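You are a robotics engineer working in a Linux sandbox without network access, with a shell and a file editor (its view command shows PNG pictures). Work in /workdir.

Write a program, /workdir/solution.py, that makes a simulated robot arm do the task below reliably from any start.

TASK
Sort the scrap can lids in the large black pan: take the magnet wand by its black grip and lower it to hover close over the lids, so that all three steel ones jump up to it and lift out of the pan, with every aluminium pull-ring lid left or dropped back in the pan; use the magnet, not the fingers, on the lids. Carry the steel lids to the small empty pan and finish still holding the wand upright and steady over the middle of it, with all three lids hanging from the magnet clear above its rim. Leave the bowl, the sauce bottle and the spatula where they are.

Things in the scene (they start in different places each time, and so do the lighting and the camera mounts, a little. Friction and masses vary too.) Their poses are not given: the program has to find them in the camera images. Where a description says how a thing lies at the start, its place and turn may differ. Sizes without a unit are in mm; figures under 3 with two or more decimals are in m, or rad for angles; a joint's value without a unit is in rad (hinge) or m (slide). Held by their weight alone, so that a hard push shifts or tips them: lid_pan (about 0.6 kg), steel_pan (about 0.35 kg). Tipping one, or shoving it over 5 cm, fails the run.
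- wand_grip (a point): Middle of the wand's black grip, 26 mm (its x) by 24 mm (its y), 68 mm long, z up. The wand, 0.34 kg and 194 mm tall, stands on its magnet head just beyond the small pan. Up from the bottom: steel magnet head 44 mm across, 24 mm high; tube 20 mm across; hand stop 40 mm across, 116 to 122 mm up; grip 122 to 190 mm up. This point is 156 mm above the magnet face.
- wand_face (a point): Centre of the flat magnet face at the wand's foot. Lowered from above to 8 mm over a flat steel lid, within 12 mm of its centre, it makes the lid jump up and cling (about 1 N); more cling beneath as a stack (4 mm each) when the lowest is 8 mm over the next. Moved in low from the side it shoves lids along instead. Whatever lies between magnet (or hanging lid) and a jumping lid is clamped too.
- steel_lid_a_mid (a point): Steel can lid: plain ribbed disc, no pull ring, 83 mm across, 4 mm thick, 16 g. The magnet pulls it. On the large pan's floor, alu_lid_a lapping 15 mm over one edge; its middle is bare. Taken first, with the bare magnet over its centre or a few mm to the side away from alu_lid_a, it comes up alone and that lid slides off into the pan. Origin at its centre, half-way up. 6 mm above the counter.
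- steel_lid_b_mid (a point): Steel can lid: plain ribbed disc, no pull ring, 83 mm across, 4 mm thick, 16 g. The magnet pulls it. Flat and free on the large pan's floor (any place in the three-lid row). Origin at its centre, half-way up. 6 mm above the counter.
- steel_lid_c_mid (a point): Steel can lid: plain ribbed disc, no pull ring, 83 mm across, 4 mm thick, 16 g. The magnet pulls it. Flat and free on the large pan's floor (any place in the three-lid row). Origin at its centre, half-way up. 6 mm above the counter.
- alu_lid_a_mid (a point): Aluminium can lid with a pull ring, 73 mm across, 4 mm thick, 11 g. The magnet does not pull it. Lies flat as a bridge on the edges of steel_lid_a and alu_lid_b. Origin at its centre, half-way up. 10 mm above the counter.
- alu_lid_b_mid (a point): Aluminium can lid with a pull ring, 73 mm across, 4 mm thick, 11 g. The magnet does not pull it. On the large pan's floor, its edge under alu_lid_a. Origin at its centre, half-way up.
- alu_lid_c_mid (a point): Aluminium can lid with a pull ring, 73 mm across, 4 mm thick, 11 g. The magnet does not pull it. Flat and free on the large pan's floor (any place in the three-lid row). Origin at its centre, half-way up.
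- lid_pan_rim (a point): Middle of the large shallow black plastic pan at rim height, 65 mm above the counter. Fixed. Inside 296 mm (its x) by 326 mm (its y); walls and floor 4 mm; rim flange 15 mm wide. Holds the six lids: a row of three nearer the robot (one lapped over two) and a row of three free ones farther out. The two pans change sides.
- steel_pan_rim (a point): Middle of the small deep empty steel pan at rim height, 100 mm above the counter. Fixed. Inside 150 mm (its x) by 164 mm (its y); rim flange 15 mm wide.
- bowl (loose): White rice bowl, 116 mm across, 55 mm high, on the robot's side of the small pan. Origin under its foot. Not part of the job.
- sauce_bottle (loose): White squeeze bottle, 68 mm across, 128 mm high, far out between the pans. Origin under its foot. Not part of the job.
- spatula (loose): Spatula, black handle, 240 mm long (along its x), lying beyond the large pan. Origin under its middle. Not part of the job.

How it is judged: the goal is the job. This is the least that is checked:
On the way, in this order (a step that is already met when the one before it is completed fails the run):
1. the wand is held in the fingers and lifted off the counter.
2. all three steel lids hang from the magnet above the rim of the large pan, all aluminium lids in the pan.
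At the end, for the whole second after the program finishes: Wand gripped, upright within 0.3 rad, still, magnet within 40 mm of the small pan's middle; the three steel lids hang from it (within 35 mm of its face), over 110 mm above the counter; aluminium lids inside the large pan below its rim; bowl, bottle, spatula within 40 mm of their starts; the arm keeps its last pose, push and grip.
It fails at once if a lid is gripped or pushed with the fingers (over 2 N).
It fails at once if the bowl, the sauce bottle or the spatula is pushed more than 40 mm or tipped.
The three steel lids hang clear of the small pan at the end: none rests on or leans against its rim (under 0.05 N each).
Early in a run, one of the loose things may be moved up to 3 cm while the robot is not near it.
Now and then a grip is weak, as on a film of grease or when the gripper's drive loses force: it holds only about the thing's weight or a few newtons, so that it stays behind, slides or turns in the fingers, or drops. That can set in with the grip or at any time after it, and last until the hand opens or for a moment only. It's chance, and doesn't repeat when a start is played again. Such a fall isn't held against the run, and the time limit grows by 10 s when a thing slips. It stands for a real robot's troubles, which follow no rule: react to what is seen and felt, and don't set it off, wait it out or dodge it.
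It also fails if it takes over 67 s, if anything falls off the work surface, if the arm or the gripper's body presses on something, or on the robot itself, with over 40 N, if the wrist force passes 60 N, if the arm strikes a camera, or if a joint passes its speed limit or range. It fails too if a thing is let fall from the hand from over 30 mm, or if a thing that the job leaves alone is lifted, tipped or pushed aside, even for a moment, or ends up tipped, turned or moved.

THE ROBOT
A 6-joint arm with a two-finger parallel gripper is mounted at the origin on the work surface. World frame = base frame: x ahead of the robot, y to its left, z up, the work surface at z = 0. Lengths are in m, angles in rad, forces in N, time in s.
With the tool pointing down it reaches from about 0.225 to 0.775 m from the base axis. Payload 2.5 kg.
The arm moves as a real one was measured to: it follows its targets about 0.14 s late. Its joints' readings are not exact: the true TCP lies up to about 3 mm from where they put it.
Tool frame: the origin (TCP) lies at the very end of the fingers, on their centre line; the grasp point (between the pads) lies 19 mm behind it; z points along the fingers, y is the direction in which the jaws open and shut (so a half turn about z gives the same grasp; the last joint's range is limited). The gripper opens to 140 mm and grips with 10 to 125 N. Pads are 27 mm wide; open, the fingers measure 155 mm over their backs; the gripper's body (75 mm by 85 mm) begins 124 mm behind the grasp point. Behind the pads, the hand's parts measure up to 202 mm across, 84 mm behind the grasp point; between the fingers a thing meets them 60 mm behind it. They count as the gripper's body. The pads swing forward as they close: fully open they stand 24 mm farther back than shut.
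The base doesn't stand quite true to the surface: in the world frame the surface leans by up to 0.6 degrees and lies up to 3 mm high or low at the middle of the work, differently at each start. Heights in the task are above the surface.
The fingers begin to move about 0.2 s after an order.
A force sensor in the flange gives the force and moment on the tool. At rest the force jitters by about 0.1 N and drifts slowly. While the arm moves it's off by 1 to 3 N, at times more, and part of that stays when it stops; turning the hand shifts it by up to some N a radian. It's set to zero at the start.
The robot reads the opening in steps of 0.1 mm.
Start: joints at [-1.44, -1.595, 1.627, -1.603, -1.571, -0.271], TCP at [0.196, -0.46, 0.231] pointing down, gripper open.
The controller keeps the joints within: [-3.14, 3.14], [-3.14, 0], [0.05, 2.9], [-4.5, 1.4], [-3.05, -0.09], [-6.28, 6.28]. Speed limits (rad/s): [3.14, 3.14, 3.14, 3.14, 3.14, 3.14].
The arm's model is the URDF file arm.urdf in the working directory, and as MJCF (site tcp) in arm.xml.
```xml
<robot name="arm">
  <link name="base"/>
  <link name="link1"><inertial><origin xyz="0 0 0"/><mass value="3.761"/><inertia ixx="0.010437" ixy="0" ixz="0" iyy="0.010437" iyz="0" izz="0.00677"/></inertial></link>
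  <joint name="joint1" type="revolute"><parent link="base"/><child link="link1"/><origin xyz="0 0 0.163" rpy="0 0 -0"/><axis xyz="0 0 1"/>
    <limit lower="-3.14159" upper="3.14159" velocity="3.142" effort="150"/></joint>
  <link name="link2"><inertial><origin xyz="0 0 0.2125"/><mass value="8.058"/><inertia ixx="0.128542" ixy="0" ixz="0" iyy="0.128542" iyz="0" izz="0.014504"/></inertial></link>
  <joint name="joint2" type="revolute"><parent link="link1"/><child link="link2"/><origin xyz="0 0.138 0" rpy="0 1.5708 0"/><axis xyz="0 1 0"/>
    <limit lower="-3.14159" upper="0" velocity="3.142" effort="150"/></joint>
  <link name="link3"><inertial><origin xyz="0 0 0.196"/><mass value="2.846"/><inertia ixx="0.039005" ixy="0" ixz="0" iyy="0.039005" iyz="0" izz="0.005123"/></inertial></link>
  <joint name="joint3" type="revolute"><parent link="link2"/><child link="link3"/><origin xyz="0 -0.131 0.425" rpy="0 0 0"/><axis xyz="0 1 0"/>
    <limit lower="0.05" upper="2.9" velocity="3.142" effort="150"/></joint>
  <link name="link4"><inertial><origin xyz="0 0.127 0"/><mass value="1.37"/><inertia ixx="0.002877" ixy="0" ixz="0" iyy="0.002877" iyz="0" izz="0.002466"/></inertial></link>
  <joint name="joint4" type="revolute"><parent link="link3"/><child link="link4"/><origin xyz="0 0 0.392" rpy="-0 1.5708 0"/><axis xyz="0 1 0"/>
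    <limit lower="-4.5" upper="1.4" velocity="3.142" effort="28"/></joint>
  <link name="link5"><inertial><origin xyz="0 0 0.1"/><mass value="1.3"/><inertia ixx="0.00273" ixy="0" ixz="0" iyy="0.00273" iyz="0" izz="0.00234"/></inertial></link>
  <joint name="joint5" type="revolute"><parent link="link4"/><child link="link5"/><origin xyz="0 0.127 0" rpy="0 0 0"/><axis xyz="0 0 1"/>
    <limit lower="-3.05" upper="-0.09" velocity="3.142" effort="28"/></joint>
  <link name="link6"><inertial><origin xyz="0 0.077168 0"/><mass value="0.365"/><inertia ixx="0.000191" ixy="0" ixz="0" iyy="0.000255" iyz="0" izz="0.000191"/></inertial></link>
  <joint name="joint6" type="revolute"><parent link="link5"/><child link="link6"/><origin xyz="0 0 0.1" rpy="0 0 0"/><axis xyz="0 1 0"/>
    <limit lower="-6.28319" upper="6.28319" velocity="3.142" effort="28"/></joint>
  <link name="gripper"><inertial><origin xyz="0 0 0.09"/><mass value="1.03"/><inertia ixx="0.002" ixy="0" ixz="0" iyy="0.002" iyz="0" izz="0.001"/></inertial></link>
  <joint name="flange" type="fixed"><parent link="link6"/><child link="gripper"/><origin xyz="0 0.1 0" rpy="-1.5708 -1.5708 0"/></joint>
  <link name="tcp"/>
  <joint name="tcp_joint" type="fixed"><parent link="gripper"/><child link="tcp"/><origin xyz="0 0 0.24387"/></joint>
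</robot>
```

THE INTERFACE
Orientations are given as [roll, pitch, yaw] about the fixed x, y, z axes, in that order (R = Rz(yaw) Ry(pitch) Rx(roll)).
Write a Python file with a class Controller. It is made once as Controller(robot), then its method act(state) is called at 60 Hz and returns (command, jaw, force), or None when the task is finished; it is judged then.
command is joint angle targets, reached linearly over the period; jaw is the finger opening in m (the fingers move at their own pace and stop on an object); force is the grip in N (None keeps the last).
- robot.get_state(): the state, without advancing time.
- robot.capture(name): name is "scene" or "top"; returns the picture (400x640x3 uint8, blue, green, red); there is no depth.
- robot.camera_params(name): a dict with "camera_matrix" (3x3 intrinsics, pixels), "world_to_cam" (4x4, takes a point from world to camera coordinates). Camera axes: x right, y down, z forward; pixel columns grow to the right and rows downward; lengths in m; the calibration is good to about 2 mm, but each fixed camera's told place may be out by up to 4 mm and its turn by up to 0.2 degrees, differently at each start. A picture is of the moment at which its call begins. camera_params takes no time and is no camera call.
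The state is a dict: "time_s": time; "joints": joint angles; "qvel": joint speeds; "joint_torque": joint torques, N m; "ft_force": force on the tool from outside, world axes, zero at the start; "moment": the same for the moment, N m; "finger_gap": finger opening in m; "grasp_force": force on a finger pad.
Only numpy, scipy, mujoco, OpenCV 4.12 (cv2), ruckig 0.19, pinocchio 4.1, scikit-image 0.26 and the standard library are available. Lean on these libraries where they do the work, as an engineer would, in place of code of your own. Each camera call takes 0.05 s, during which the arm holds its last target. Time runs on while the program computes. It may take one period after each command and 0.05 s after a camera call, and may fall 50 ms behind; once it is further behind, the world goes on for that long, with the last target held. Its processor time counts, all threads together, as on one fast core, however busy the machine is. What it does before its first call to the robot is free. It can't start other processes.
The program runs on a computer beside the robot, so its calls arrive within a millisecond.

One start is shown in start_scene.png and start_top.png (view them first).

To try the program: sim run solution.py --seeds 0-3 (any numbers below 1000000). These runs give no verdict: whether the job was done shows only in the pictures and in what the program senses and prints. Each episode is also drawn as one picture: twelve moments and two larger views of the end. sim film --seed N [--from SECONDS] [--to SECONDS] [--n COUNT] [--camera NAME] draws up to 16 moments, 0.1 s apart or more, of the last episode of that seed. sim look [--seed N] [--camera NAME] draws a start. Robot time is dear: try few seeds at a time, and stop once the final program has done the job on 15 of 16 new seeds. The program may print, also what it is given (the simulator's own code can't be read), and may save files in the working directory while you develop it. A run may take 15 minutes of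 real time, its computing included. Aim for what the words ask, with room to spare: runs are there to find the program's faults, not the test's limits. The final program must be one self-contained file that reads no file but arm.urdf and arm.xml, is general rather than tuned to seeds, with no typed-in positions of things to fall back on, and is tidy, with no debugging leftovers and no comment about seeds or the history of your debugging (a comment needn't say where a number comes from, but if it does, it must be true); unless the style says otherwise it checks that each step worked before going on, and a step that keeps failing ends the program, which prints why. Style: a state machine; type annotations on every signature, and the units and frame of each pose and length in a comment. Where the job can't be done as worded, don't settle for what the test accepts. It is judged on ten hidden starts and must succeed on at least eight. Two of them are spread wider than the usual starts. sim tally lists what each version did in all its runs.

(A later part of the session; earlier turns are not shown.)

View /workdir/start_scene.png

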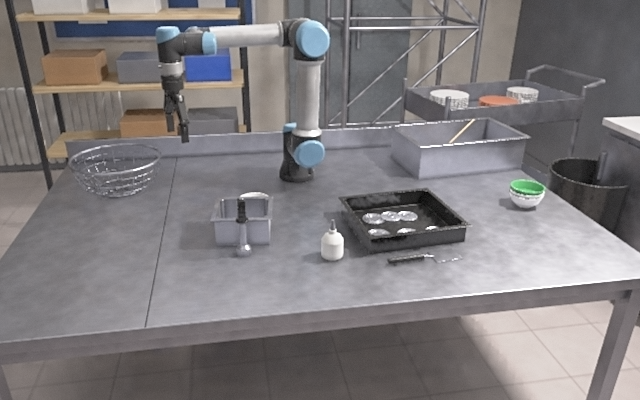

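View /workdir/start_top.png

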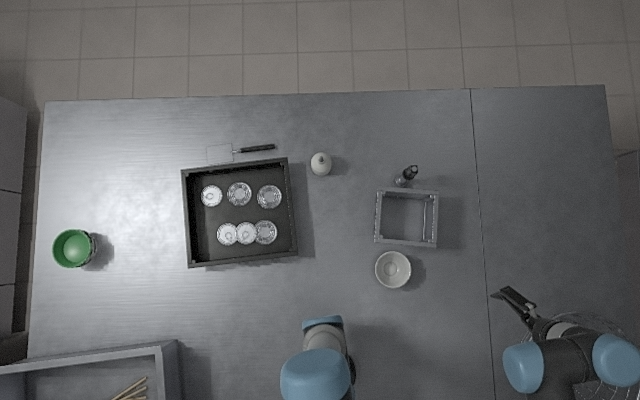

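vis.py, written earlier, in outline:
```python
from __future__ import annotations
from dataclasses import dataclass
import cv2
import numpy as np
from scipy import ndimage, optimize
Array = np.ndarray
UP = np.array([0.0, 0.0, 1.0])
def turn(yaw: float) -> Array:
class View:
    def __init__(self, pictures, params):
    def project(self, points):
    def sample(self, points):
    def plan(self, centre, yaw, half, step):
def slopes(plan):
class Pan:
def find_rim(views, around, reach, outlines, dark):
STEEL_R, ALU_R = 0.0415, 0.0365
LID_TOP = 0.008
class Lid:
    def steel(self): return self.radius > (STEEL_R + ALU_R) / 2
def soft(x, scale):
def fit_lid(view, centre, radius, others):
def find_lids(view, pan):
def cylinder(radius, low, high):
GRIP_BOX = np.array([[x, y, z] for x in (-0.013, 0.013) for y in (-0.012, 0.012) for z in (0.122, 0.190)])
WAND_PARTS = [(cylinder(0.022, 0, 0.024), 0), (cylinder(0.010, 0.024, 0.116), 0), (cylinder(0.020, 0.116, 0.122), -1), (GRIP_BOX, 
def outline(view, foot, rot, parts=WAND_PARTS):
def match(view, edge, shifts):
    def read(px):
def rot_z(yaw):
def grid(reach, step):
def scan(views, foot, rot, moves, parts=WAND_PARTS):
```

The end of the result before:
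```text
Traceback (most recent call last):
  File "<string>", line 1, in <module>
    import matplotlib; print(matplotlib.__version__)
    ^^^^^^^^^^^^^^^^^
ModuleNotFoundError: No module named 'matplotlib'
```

```bash
cd /workdir; cat > plot.py <<'E'
import cv2,numpy as np
def plot(t,series,fn,W=1900,H=210,tags=None):
    out=[]
    for name,ys in series:
        ys=np.atleast_2d(ys); im=np.full((H,W,3),255,np.uint8); lo,hi=ys.min(),ys.max()+1e-9
        X=lambda a:(60+(a-t[0])/(t[-1]-t[0])*(W-70))
        for s in np.arange(np.ceil(t[0]),t[-1]): cv2.line(im,(int(X(s)),0),(int(X(s)),H),(225,225,225)); cv2.putText(im,str(int(s)),(int(X(s)),H-2),0,.35,(0,0,0))
        for v in np.linspace(lo,hi,5):
            y=int(H-12-(v-lo)/(hi-lo)*(H-24)); cv2.line(im,(60,y),(W,y),(225,225,225)); cv2.putText(im,f'{v:.3g}',(0,y+4),0,.4,(0,0,0))
        for y,c in zip(ys,[(0,0,220),(0,150,0),(220,0,0)]):
            cv2.polylines(im,[np.c_[X(t),H-12-(y-lo)/(hi-lo)*(H-24)].astype(np.int32)],False,c)
        cv2.putText(im,name,(70,14),0,.5,(0,0,0))
        if tags is not None and not out:
            for i in range(1,len(t)):
                if tags[i]!=tags[i-1]: cv2.putText(im,str(tags[i]),(int(X(t[i])),30+14*(i%3)),0,.4,(150,0,150))
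        out.append(im)
    cv2.imwrite(fn,np.vstack(out))
E
cat > p1.py <<'E'
import pickle,sys
from plot import *
for n,fn in (('500','A'),('507','B')):
    log,pics=pickle.load(open(f'data/e_{n}.pkl','rb'))
    if fn=='B': log=log[:700]
    g=lambda k:np.array([l[1][k] for l in log]); t=g('time_s')
    plot(t,[('z',np.array([[l[2][2],l[3][2]] for l in log]).T),('fz',g('ft_force')[:,2]),('fxy',g('ft_force')[:,:2].T),('m',g('moment').T),('gap',g('finger_gap')),('gf',g('grasp_force'))],f'pics/{fn}.png',tags=[l[0] for l in log])
    print(g('finger_gap')[330:480:10])
log,pics=pickle.load(open(f'data/e_500.pkl','rb'))
S=[]
for k in range(3):
    L=[l for l in log if l[0]==f'down{k}'][:140]
    z=np.array([l[2][2] for l in L])*1e3; f=np.array([l[1]['ft_force'][2] for l in L])
    print(k,' '.join(f'{a:.1f}:{b:.2f}' for a,b in zip(z,f)))
E
python p1.py
```

View /workdir/pics/A.png

View /workdir/pics/B.png

```text
[0.023496 0.023496 0.023496 0.023496 0.023496 0.023496 0.023496 0.023496
 0.023496 0.023496 0.023496 0.023496 0.023496 0.023496 0.023496]
[0.02376  0.02376  0.02376  0.023628 0.023364 0.000132 0.       0.
 0.       0.       0.       0.       0.       0.       0.      ]
0 163.7:-2.72 163.7:-2.82 163.7:-2.46 163.7:-2.54 163.7:-2.58 163.6:-2.30 163.6:-2.48 163.4:-2.49 163.4:-2.41 163.3:-2.29 163.2:-2.38 163.1:-2.55 162.9:-2.33 162.8:-2.62 162.7:-2.21 162.5:-2.17 162.4:-2.25 162.3:-2.55 162.2:-2.76 162.1:-2.51 161.9:-2.55 161.7:-2.60 161.6:-2.36 161.4:-2.68 161.3:-2.64 161.2:-3.03 161.0:-3.13 160.8:-3.20 160.8:-2.70 160.6:-2.54 160.5:-2.51 160.3:-2.75 160.2:-2.88 160.0:-2.70 159.9:-2.93 159.7:-2.88 159.6:-2.84 159.4:-2.87 159.3:-2.87 159.2:-2.85 159.1:-2.71 158.9:-3.08 158.8:-3.27 158.6:-3.16 158.4:-3.00 158.3:-2.81 158.1:-3.08 158.0:-3.09 157.9:-3.13 157.7:-3.10 157.6:-2.72 157.5:-2.83 157.3:-2.96 157.2:-2.95 157.0:-3.02 156.9:-3.09 156.8:-2.94 156.6:-2.92 156.5:-3.24 156.3:-3.46 156.2:-3.30 156.0:-3.03 155.8:-3.08 155.7:-3.15 155.6:-3.35 155.5:-3.30 155.3:-3.39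 155.2:-3.19 155.0:-2.75 154.8:-2.89 154.7:-3.00 154.6:-2.95 154.4:-2.95 154.3:-2.97 154.2:-3.07 154.0:-2.91 153.8:-3.02 153.7:-3.12 153.6:-3.23 153.4:-3.23 153.3:-3.19 153.2:-3.02 153.0:-3.47 152.9:-3.35 152.7:-3.49 152.6:-3.41 152.4:-3.29 152.3:-3.26 152.2:-3.21 152.0:-3.01 151.9:-2.89 151.7:-2.72 151.6:-2.83 151.4:-3.01 151.2:-3.26 151.1:-2.81 151.0:-3.05 150.8:-3.14 150.7:-3.23 150.5:-3.08 150.4:-3.24 150.3:-3.21 150.1:-2.74 150.0:-2.72 149.8:-2.75 149.7:-2.74 149.6:-2.82 149.4:-2.55 149.3:-2.32 149.1:-2.54 149.0:-2.69 148.8:-2.72 148.7:-2.52 148.6:-2.76 148.4:-2.71 148.3:-2.75 148.1:-2.68 148.0:-2.53 147.9:-2.27 147.7:-2.37 147.6:-2.30 147.4:-2.69 147.3:-2.45 147.1:-2.45 147.0:-2.76 146.9:-2.85 146.7:-3.07 146.6:-2.92 146.4:-3.04 146.3:-3.15 146.1:-3.24 146.0:-3.24 145.8:-3.29 145.7:-2.92 145.6:-3.05 145.4:-2.93 145.3:-3.04 145.2:-3.09 145.0:-2.94 144.9:-2.92
1 167.7:-2.51 167.7:-2.70 167.7:-2.48 167.7:-2.62 167.6:-2.60 167.5:-2.53 167.5:-2.29 167.4:-2.30 167.4:-2.58 167.2:-2.21 167.2:-2.39 167.0:-2.32 166.9:-2.30 166.8:-2.06 166.6:-2.54 166.5:-2.16 166.4:-1.94 166.3:-2.19 166.1:-2.37 166.0:-2.60 165.8:-2.70 165.6:-2.30 165.6:-2.21 165.4:-2.35 165.3:-2.16 165.2:-2.55 165.0:-2.27 164.8:-2.26 164.7:-2.15 164.5:-2.30 164.4:-2.15 164.3:-2.29 164.1:-2.44 164.0:-2.17 163.8:-2.29 163.7:-2.60 163.6:-2.76 163.4:-2.86 163.2:-2.67 163.1:-2.92 162.9:-2.42 162.8:-2.66 162.7:-2.82 162.5:-2.53 162.4:-2.78 162.3:-2.63 162.1:-2.65 162.0:-2.61 161.8:-2.83 161.7:-2.72 161.5:-3.01 161.4:-2.74 161.2:-2.79 161.1:-2.52 161.0:-2.67 160.8:-2.52 160.7:-2.91 160.5:-2.63 160.4:-2.83 160.2:-2.96 160.1:-2.72 160.0:-2.95 159.8:-2.85 159.7:-2.65 159.5:-3.07 159.4:-3.15 159.3:-3.06 159.1:-3.08 159.0:-3.19 158.8:-3.34 158.7:-3.06 158.5:-3.08 158.4:-2.75 158.2:-2.92 158.1:-2.93 157.9:-2.85 157.8:-2.76 157.6:-3.05 157.5:-3.08 157.4:-3.36 157.2:-3.05 157.1:-3.01 156.9:-3.33 156.8:-3.33 156.6:-3.15 156.5:-3.34 156.4:-3.19 156.2:-3.07 156.1:-3.29 156.0:-3.14 155.8:-3.30 155.7:-3.03 155.5:-3.10 155.3:-3.35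 155.2:-3.31 155.1:-3.39 154.9:-3.30 154.8:-3.29 154.7:-3.15 154.5:-3.14 154.3:-2.96 154.2:-2.98 154.1:-2.92 153.9:-2.89 153.8:-3.09 153.7:-3.34 153.5:-3.20 153.4:-3.25 153.2:-3.54 153.1:-3.44 153.0:-3.34 152.8:-3.29 152.6:-3.42 152.5:-3.58 152.4:-3.57 152.2:-3.58 152.0:-3.49 151.9:-3.82 151.7:-3.52 151.6:-3.27 151.5:-3.39 151.3:-3.45 151.2:-3.51 151.1:-3.71 150.9:-3.34 150.8:-3.35 150.7:-3.48 150.5:-3.84 150.3:-3.74 150.2:-3.42 150.1:-3.40 149.9:-3.37 149.7:-3.21 149.7:-3.35 149.5:-3.37 149.4:-3.23 149.2:-3.64 149.1:-3.70 148.9:-3.63 148.8:-3.85
2 171.7:-1.87 171.7:-1.87 171.6:-2.46 171.6:-2.19 171.6:-2.64 171.5:-2.65 171.5:-2.33 171.4:-2.25 171.3:-2.04 171.2:-1.98 171.1:-2.38 171.0:-2.27 170.8:-2.56 170.8:-2.64 170.6:-2.54 170.4:-2.77 170.4:-2.64 170.2:-2.27 170.0:-2.42 170.0:-2.36 169.7:-2.72 169.6:-2.54 169.5:-2.62 169.4:-2.71 169.3:-2.60 169.1:-2.68 169.0:-2.71 168.8:-2.72 168.6:-2.64 168.5:-2.42 168.3:-2.91 168.2:-2.54 168.0:-2.30 167.9:-2.45 167.8:-2.59 167.7:-2.52 167.5:-2.76 167.3:-2.85 167.2:-2.61 167.0:-2.40 166.9:-2.50 166.7:-3.02 166.6:-2.43 166.5:-2.55 166.3:-2.82 166.2:-2.58 166.0:-2.77 165.9:-2.70 165.8:-2.73 165.7:-2.93 165.5:-3.11 165.3:-3.19 165.2:-3.07 165.0:-3.11 164.9:-3.15 164.7:-3.07 164.6:-3.09 164.5:-3.25 164.3:-3.17 164.2:-2.97 164.0:-3.15 163.9:-3.28 163.7:-2.99 163.6:-3.11 163.5:-3.30 163.3:-3.37 163.2:-3.31 163.0:-3.26 162.8:-3.17 162.7:-3.14 162.6:-3.12 162.5:-3.31 162.3:-3.54 162.2:-3.47 162.0:-3.27 161.9:-3.44 161.8:-3.58 161.6:-3.40 161.4:-3.51 161.3:-3.50 161.2:-3.33 161.0:-2.85 160.9:-2.92 160.7:-2.90 160.6:-2.70 160.4:-2.81 160.3:-2.95 160.1:-2.93 160.0:-2.89 159.9:-2.73 159.7:-2.81 159.6:-2.82 159.5:-2.86 159.3:-2.83 159.1:-2.80 159.0:-2.77 158.8:-2.88 158.7:-2.82 158.5:-2.52 158.4:-3.11 158.3:-3.06 158.2:-3.18 158.0:-3.20 157.8:-3.23 157.7:-3.27 157.6:-2.91 157.4:-3.11 157.3:-3.25 157.1:-3.25 157.0:-3.13 156.9:-2.98 156.7:-3.31 156.6:-3.32 156.4:-3.28 156.2:-3.40 156.1:-3.46 156.0:-3.54 155.9:-3.21 155.7:-3.38 155.5:-3.52 155.4:-3.65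 155.3:-3.55 155.1:-3.55 155.0:-3.56 154.8:-3.57 154.7:-3.48 154.5:-3.51 154.4:-3.47 154.3:-3.46 154.0:-3.55 154.0:-3.91 153.8:-3.66 153.7:-3.64 153.5:-3.34 153.4:-3.49 153.2:-3.48 153.1:-3.60 152.9:-3.50 152.8:-3.63 152.7:-3.29
```

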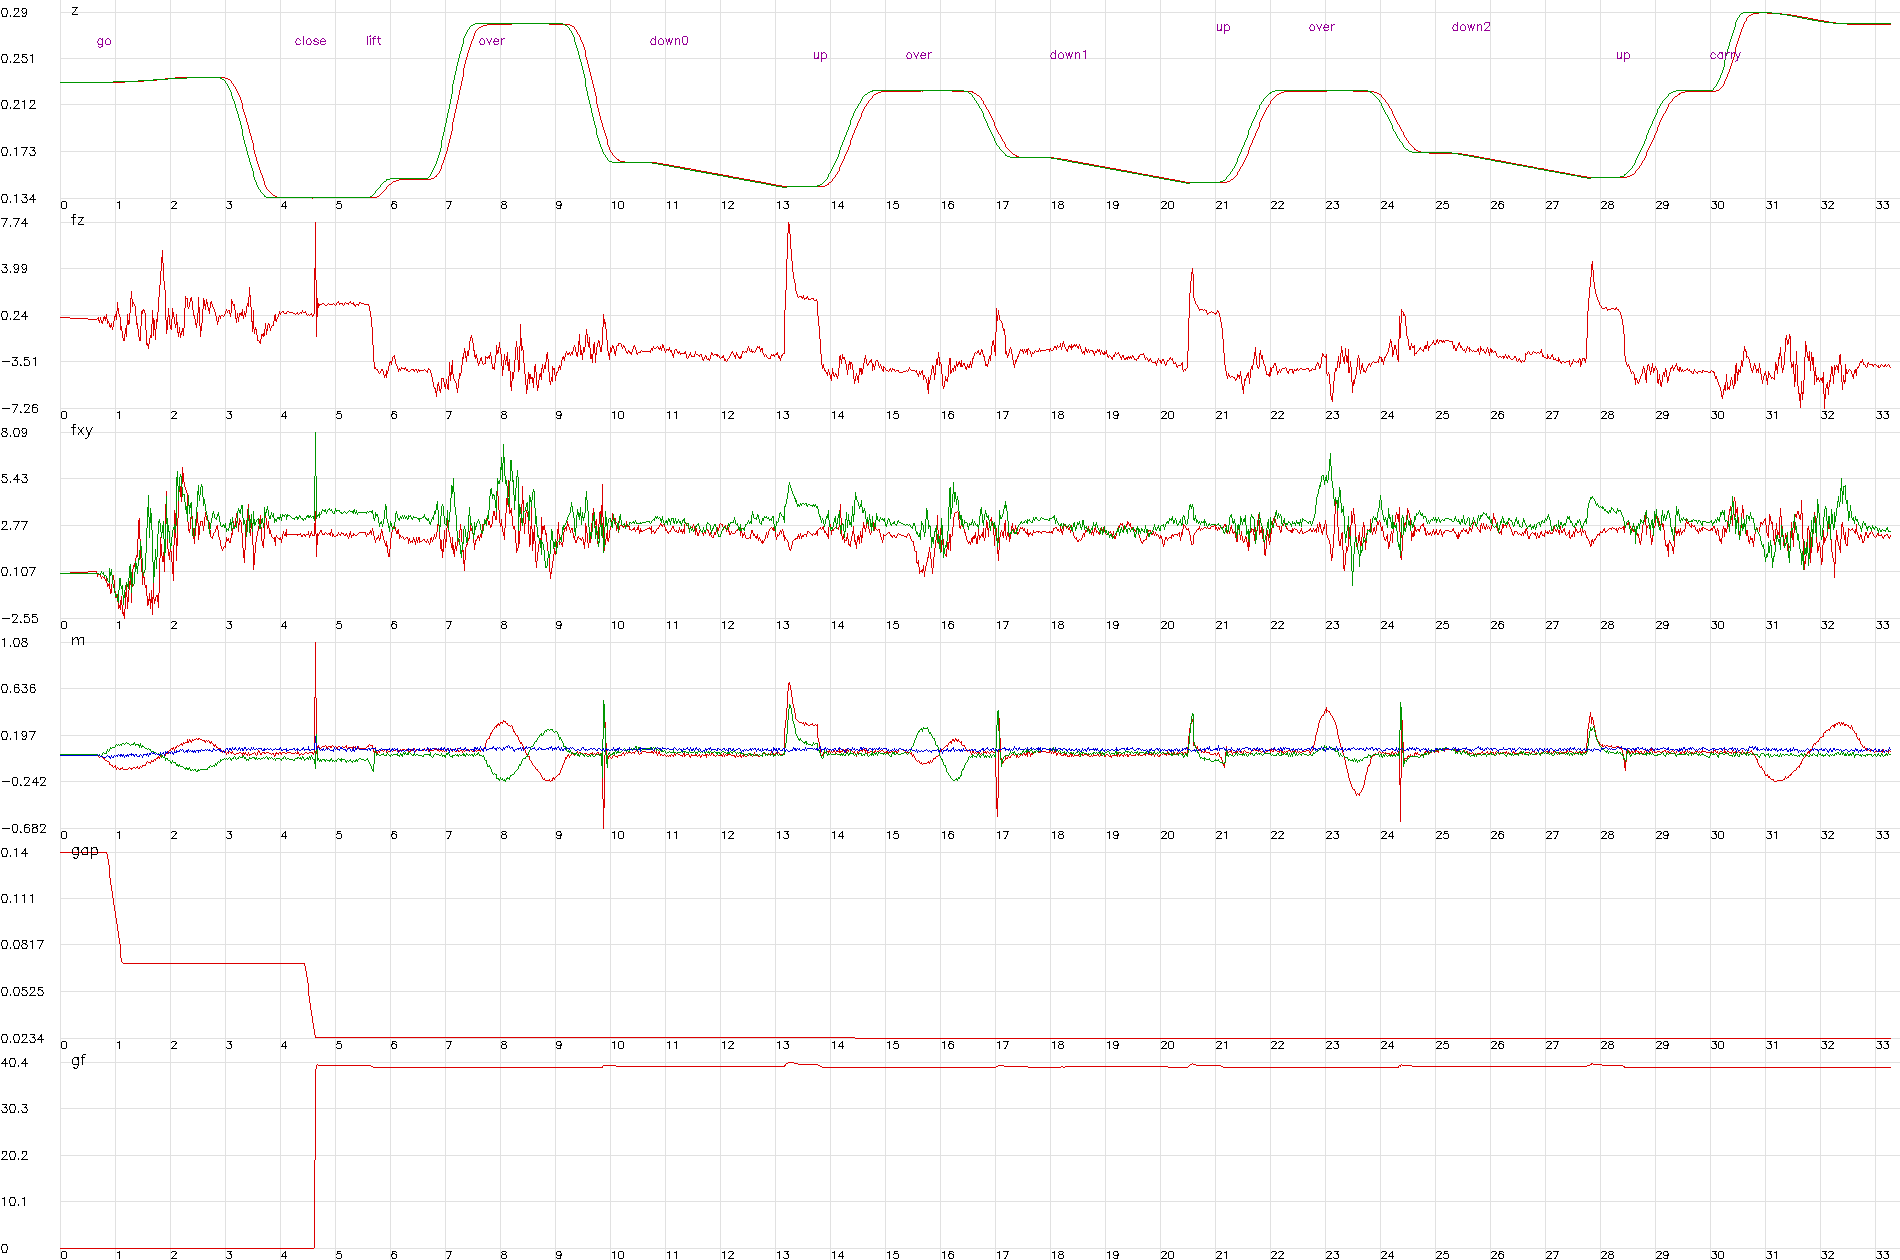

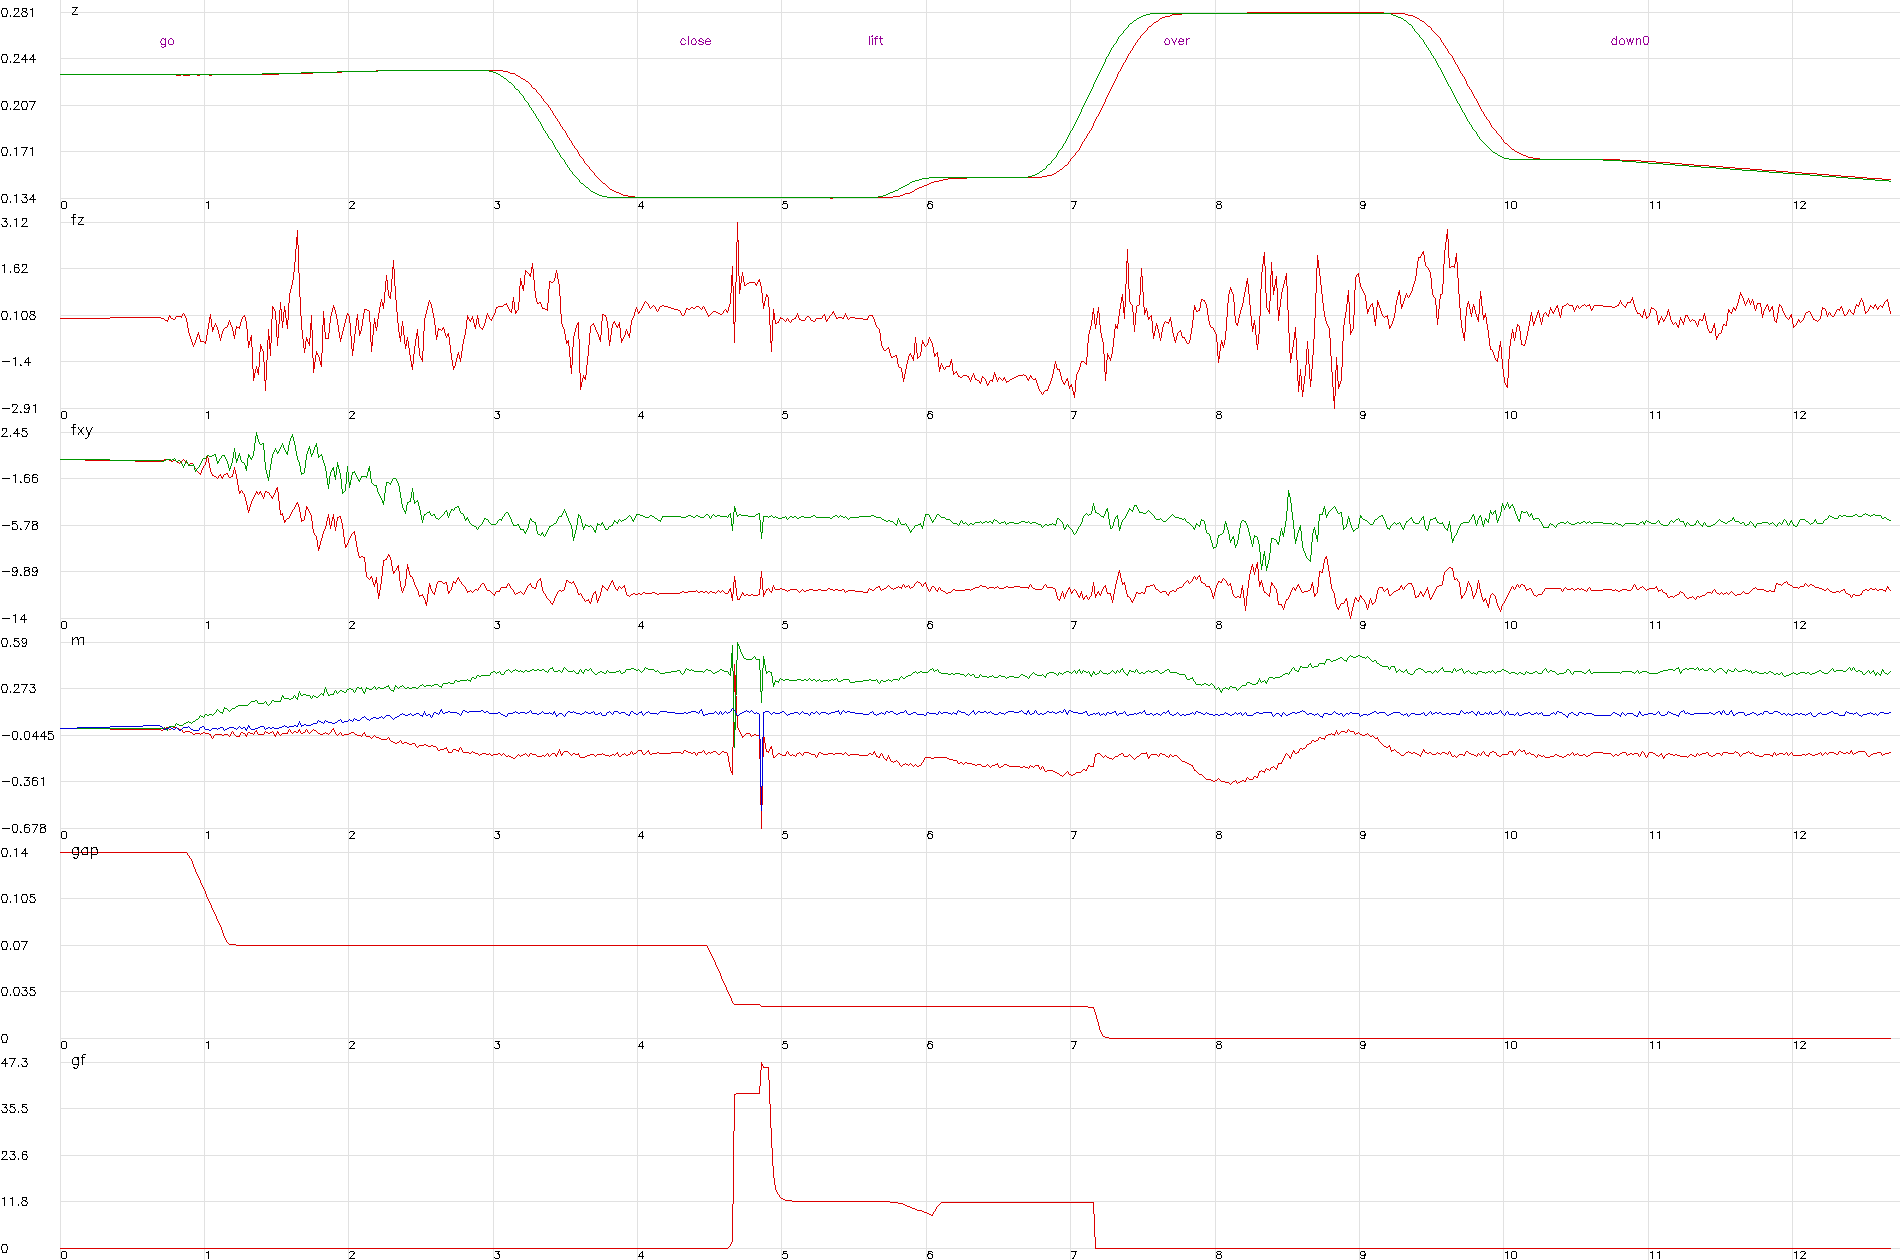

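```bash
cd /workdir; cat > p2.py <<'E'
import pickle,numpy as np,cv2
from vis import *
np.set_printoptions(precision=2,suppress=True,linewidth=200)
log,pics=pickle.load(open(f'data/e_500.pkl','rb'))
for t0 in (9.7,16.85,24.2):
    for l in log:
        if t0<l[1]['time_s']<t0+.33: print(round(l[1]['time_s'],3),round(l[2][2]*1e3,1),l[1]['ft_force'],l[1]['moment'],round(l[1]['grasp_force'],2))
    print()
I=[]
for tag,n,p,par,(pos,R) in pics[2:]:
    if n!='scene': continue
    v=View(p,par); c=v.project(pos-[0,0,.07]).astype(int)
    im=cv2.resize(p[0][c[1]-45:c[1]+45,c[0]-34:c[0]+34],None,fx=4,fy=4,interpolation=cv2.INTER_CUBIC); cv2.putText(im,tag,(3,15),0,.6,(0,255,255)); I.append(im)
I+=[I[0]*0]*(14-len(I))
cv2.imwrite('pics/A.png',np.vstack([np.hstack(I[:7]),np.hstack(I[7:14])]))
I=[p[0][100:330,200:520] for tag,n,p,par,_ in pics if n=='top']
I+=[I[0]*0]*(12-len(I))
cv2.imwrite('pics/B.png',cv2.resize(np.vstack([np.hstack(I[k:k+4]) for k in (0,4,8)]),None,fx=1.5,fy=1.5))
E
python p2.py
```

View /workdir/pics/A.png

View /workdir/pics/B.png

```text
9.708 225.2 [ 2.65  3.49 -1.97] [ 0.02 -0.01  0.07] 39.27
9.725 221.7 [ 2.91  1.98 -3.58] [0.01 0.   0.06] 39.27
9.742 218.2 [ 3.1   2.54 -2.42] [0.02 0.01 0.05] 39.27
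9.758 214.8 [ 2.73  2.66 -2.46] [0.01 0.01 0.05] 39.27
9.775 211.4 [ 1.7   2.16 -2.32] [0.04 0.01 0.05] 39.27
9.792 208.0 [ 2.23  1.52 -1.82] [0.03 0.01 0.06] 39.27
9.808 204.7 [ 3.43  1.96 -1.86] [ 0.01 -0.    0.07] 39.27
9.825 201.5 [ 3.54  3.36 -2.69] [0.02 0.   0.06] 39.27
9.842 198.3 [ 2.7   2.19 -2.67] [0.03 0.02 0.05] 39.27
9.858 195.3 [ 5.08  2.85 -1.7 ] [-0.13 -0.21  0.05] 39.27
9.875 192.4 [1.37 1.21 0.24] [-0.68  0.52  0.07] 39.7
9.892 189.7 [ 1.28  1.76 -0.43] [-0.3   0.47  0.04] 39.68
9.908 187.0 [ 1.89  3.54 -0.34] [0.32 0.06 0.06] 39.69
9.925 184.5 [ 2.06  2.94 -1.4 ] [-0.06 -0.04  0.07] 39.73
9.942 182.1 [ 2.53  2.52 -2.12] [-0.08 -0.11  0.05] 39.71
9.958 179.8 [ 1.87  2.71 -2.47] [-0.05 -0.01  0.06] 39.69
9.975 177.8 [ 1.82  3.03 -2.81] [-0.    0.02  0.06] 39.65
9.992 175.9 [ 2.22  3.14 -3.34] [0.   0.03 0.05] 39.63
10.008 174.2 [ 2.66  3.12 -2.41] [-0.02  0.    0.05] 39.62
10.025 172.5 [ 2.66  2.76 -2.7 ] [-0.02  0.01  0.06] 39.61

16.858 208.5 [ 2.92  3.22 -3.9 ] [0.04 0.01 0.08] 39.2
16.875 207.0 [ 2.13  3.32 -3.58] [ 0.03 -0.01  0.06] 39.2
16.892 205.5 [ 3.05  2.78 -3.07] [ 0.02 -0.01  0.05] 39.2
16.908 203.8 [ 3.02  2.47 -3.47] [0.03 0.02 0.06] 39.2
16.925 202.3 [ 3.2   2.9  -2.64] [ 0.04 -0.01  0.05] 39.2
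16.942 200.6 [ 2.74  2.94 -1.96] [0.04 0.   0.07] 39.2
16.958 199.0 [ 2.71  2.77 -1.81] [0.03 0.01 0.07] 39.2
16.975 197.3 [ 1.7   2.54 -2.54] [0.03 0.   0.05] 39.2
16.992 195.6 [ 1.61  2.89 -2.37] [ 0.03 -0.01  0.05] 39.2
17.008 194.0 [ 2.63  2.63 -3.03] [ 0.03 -0.01  0.06] 39.2
17.025 192.3 [2.58 2.18 0.78] [-0.42  0.17  0.06] 39.55
17.042 190.8 [ 1.49  1.55 -0.17] [-0.57  0.42  0.04] 39.46
17.058 189.2 [0.76 1.92 0.6 ] [-0.23  0.43  0.06] 39.7
17.075 187.6 [ 1.97  3.58 -0.03] [0.36 0.05 0.06] 39.62
17.092 186.1 [ 2.22  3.13 -0.21] [-0.01  0.03  0.06] 39.62
17.108 184.6 [ 2.43  3.14 -0.28] [-0.03 -0.1   0.06] 39.64
17.125 183.2 [ 2.27  3.33 -0.55] [-0.08 -0.05  0.07] 39.63
17.142 181.8 [ 2.03  3.45 -1.03] [-0.06 -0.03  0.07] 39.6
17.158 180.4 [ 2.75  3.9  -0.94] [-0.05 -0.01  0.08] 39.56
17.175 179.1 [ 3.02  3.78 -1.76] [-0.03  0.01  0.05] 39.54

24.208 206.7 [ 2.19  2.58 -2.6 ] [ 0.04 -0.01  0.07] 39.18
24.225 205.2 [ 1.79  3.32 -3.07] [0.04 0.   0.06] 39.18
24.242 203.7 [ 2.8   2.55 -2.91] [0.02 0.   0.06] 39.18
24.258 202.1 [ 2.69  2.72 -2.21] [0.03 0.01 0.05] 39.18
24.275 200.6 [ 3.21  2.61 -2.21] [ 0.04 -0.    0.05] 39.18
24.292 199.1 [ 3.49  2.84 -2.82] [0.03 0.02 0.08] 39.18
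24.308 197.6 [ 3.3   2.08 -3.15] [0.01 0.   0.04] 39.18
24.325 196.0 [ 2.98  1.55 -3.47] [0.01 0.03 0.07] 39.19
24.342 194.4 [3.75 1.65 0.14] [ 0.07 -0.03  0.05] 39.59
24.358 193.0 [ 0.94  1.04 -1.59] [-0.62  0.51  0.06] 39.45
24.375 191.5 [0.81 3.04 0.66] [0.21 0.42 0.07] 39.8
24.392 190.1 [1.72 3.32 0.51] [0.34 0.06 0.07] 39.73
24.408 188.7 [2.62 3.12 0.45] [-0.06  0.    0.06] 39.7
24.425 187.4 [3.11 2.21 0.23] [ 0.02 -0.11  0.06] 39.71
24.442 186.1 [2.68 2.61 0.27] [-0.04 -0.05  0.05] 39.71
24.458 184.8 [2.85 2.39 0.04] [-0.02 -0.04  0.05] 39.7
24.475 183.5 [ 2.94  2.81 -1.33] [-0.03 -0.06  0.06] 39.68
24.492 182.3 [ 3.71  3.32 -1.5 ] [-0.02 -0.03  0.07] 39.66
24.508 181.1 [ 3.54  2.82 -1.89] [ 0.01 -0.03  0.05] 39.63
24.525 180.0 [ 3.37  2.99 -2.55] [-0.02 -0.01  0.08] 39.61
```

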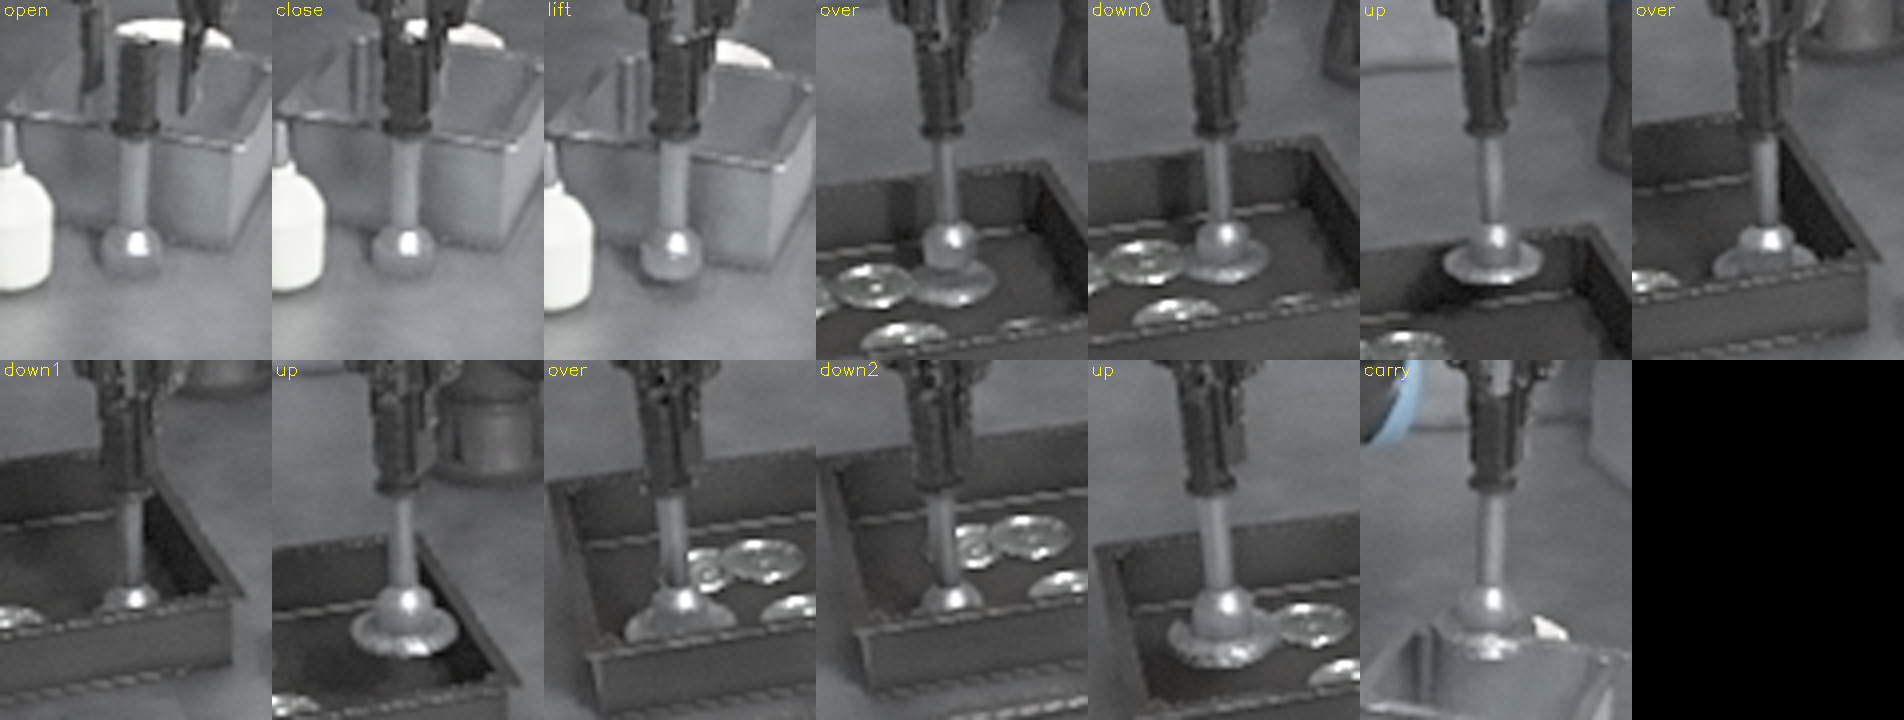

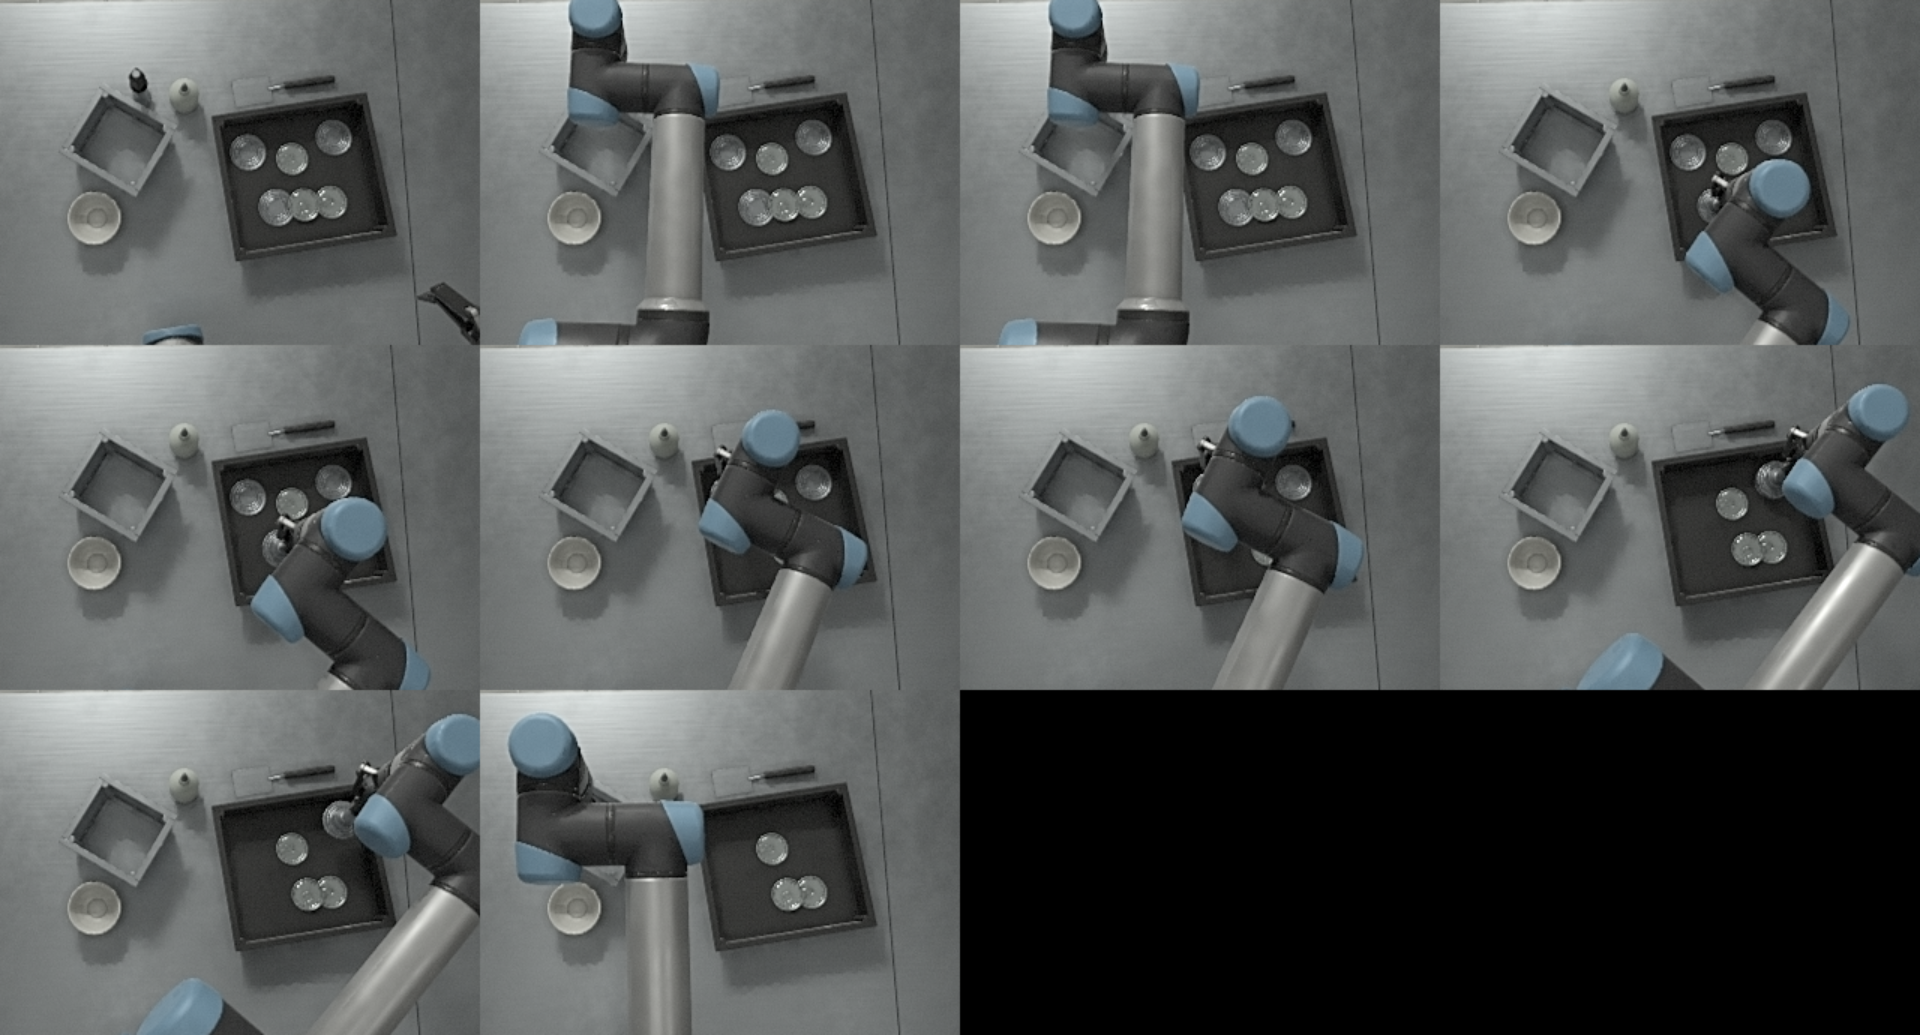

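```bash
cd /workdir; sim film --seed 1 --from 11.2 --to 12.7 --n 16 --camera scene; python - <<'E'
import pickle
log,pics=pickle.load(open(f'data/e_500.pkl','rb'))
print([(round(l[1]['time_s'],1),round(l[2][2]*1e3-143.9,1)) for l in log[::6] if 11.1<l[1]['time_s']<12.8])
E
```

```text
picture: /workdir/pics/part_0_1.png
[(11.2, np.float64(16.7)), (11.3, np.float64(15.8)), (11.4, np.float64(15.0)), (11.5, np.float64(14.1)), (11.6, np.float64(13.3)), (11.7, np.float64(12.4)), (11.8, np.float64(11.6)), (11.9, np.float64(10.7)), (12.0, np.float64(9.8)), (12.1, np.float64(9.0)), (12.2, np.float64(8.1)), (12.3, np.float64(7.2)), (12.4, np.float64(6.4)), (12.5, np.float64(5.5)), (12.6, np.float64(4.7)), (12.7, np.float64(3.8)), (12.8, np.float64(3.0))]
```

View /workdir/pics/part_0_1.png

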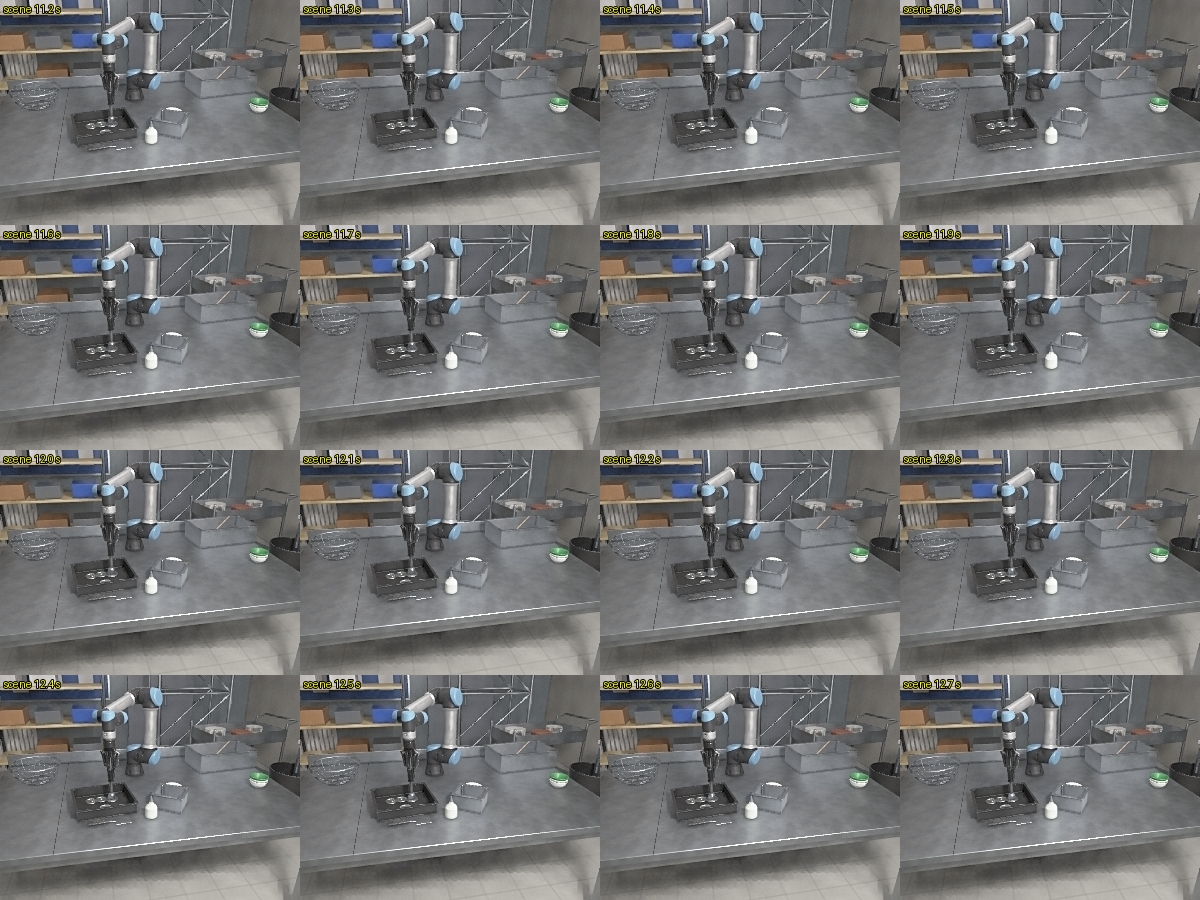

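```bash
cd /workdir; python - <<'E'
import cv2,numpy as np
im=cv2.imread('pics/part_0_1.png')
I=[cv2.resize(im[225*r+108:225*r+138,300*c+85:300*c+135],None,fx=8,fy=8,interpolation=cv2.INTER_CUBIC) for r in range(4) for c in range(4)]
cv2.imwrite('pics/A.png',np.vstack([np.hstack(I[k:k+4]) for k in (0,4,8,12)]))
E
```

View /workdir/pics/A.png

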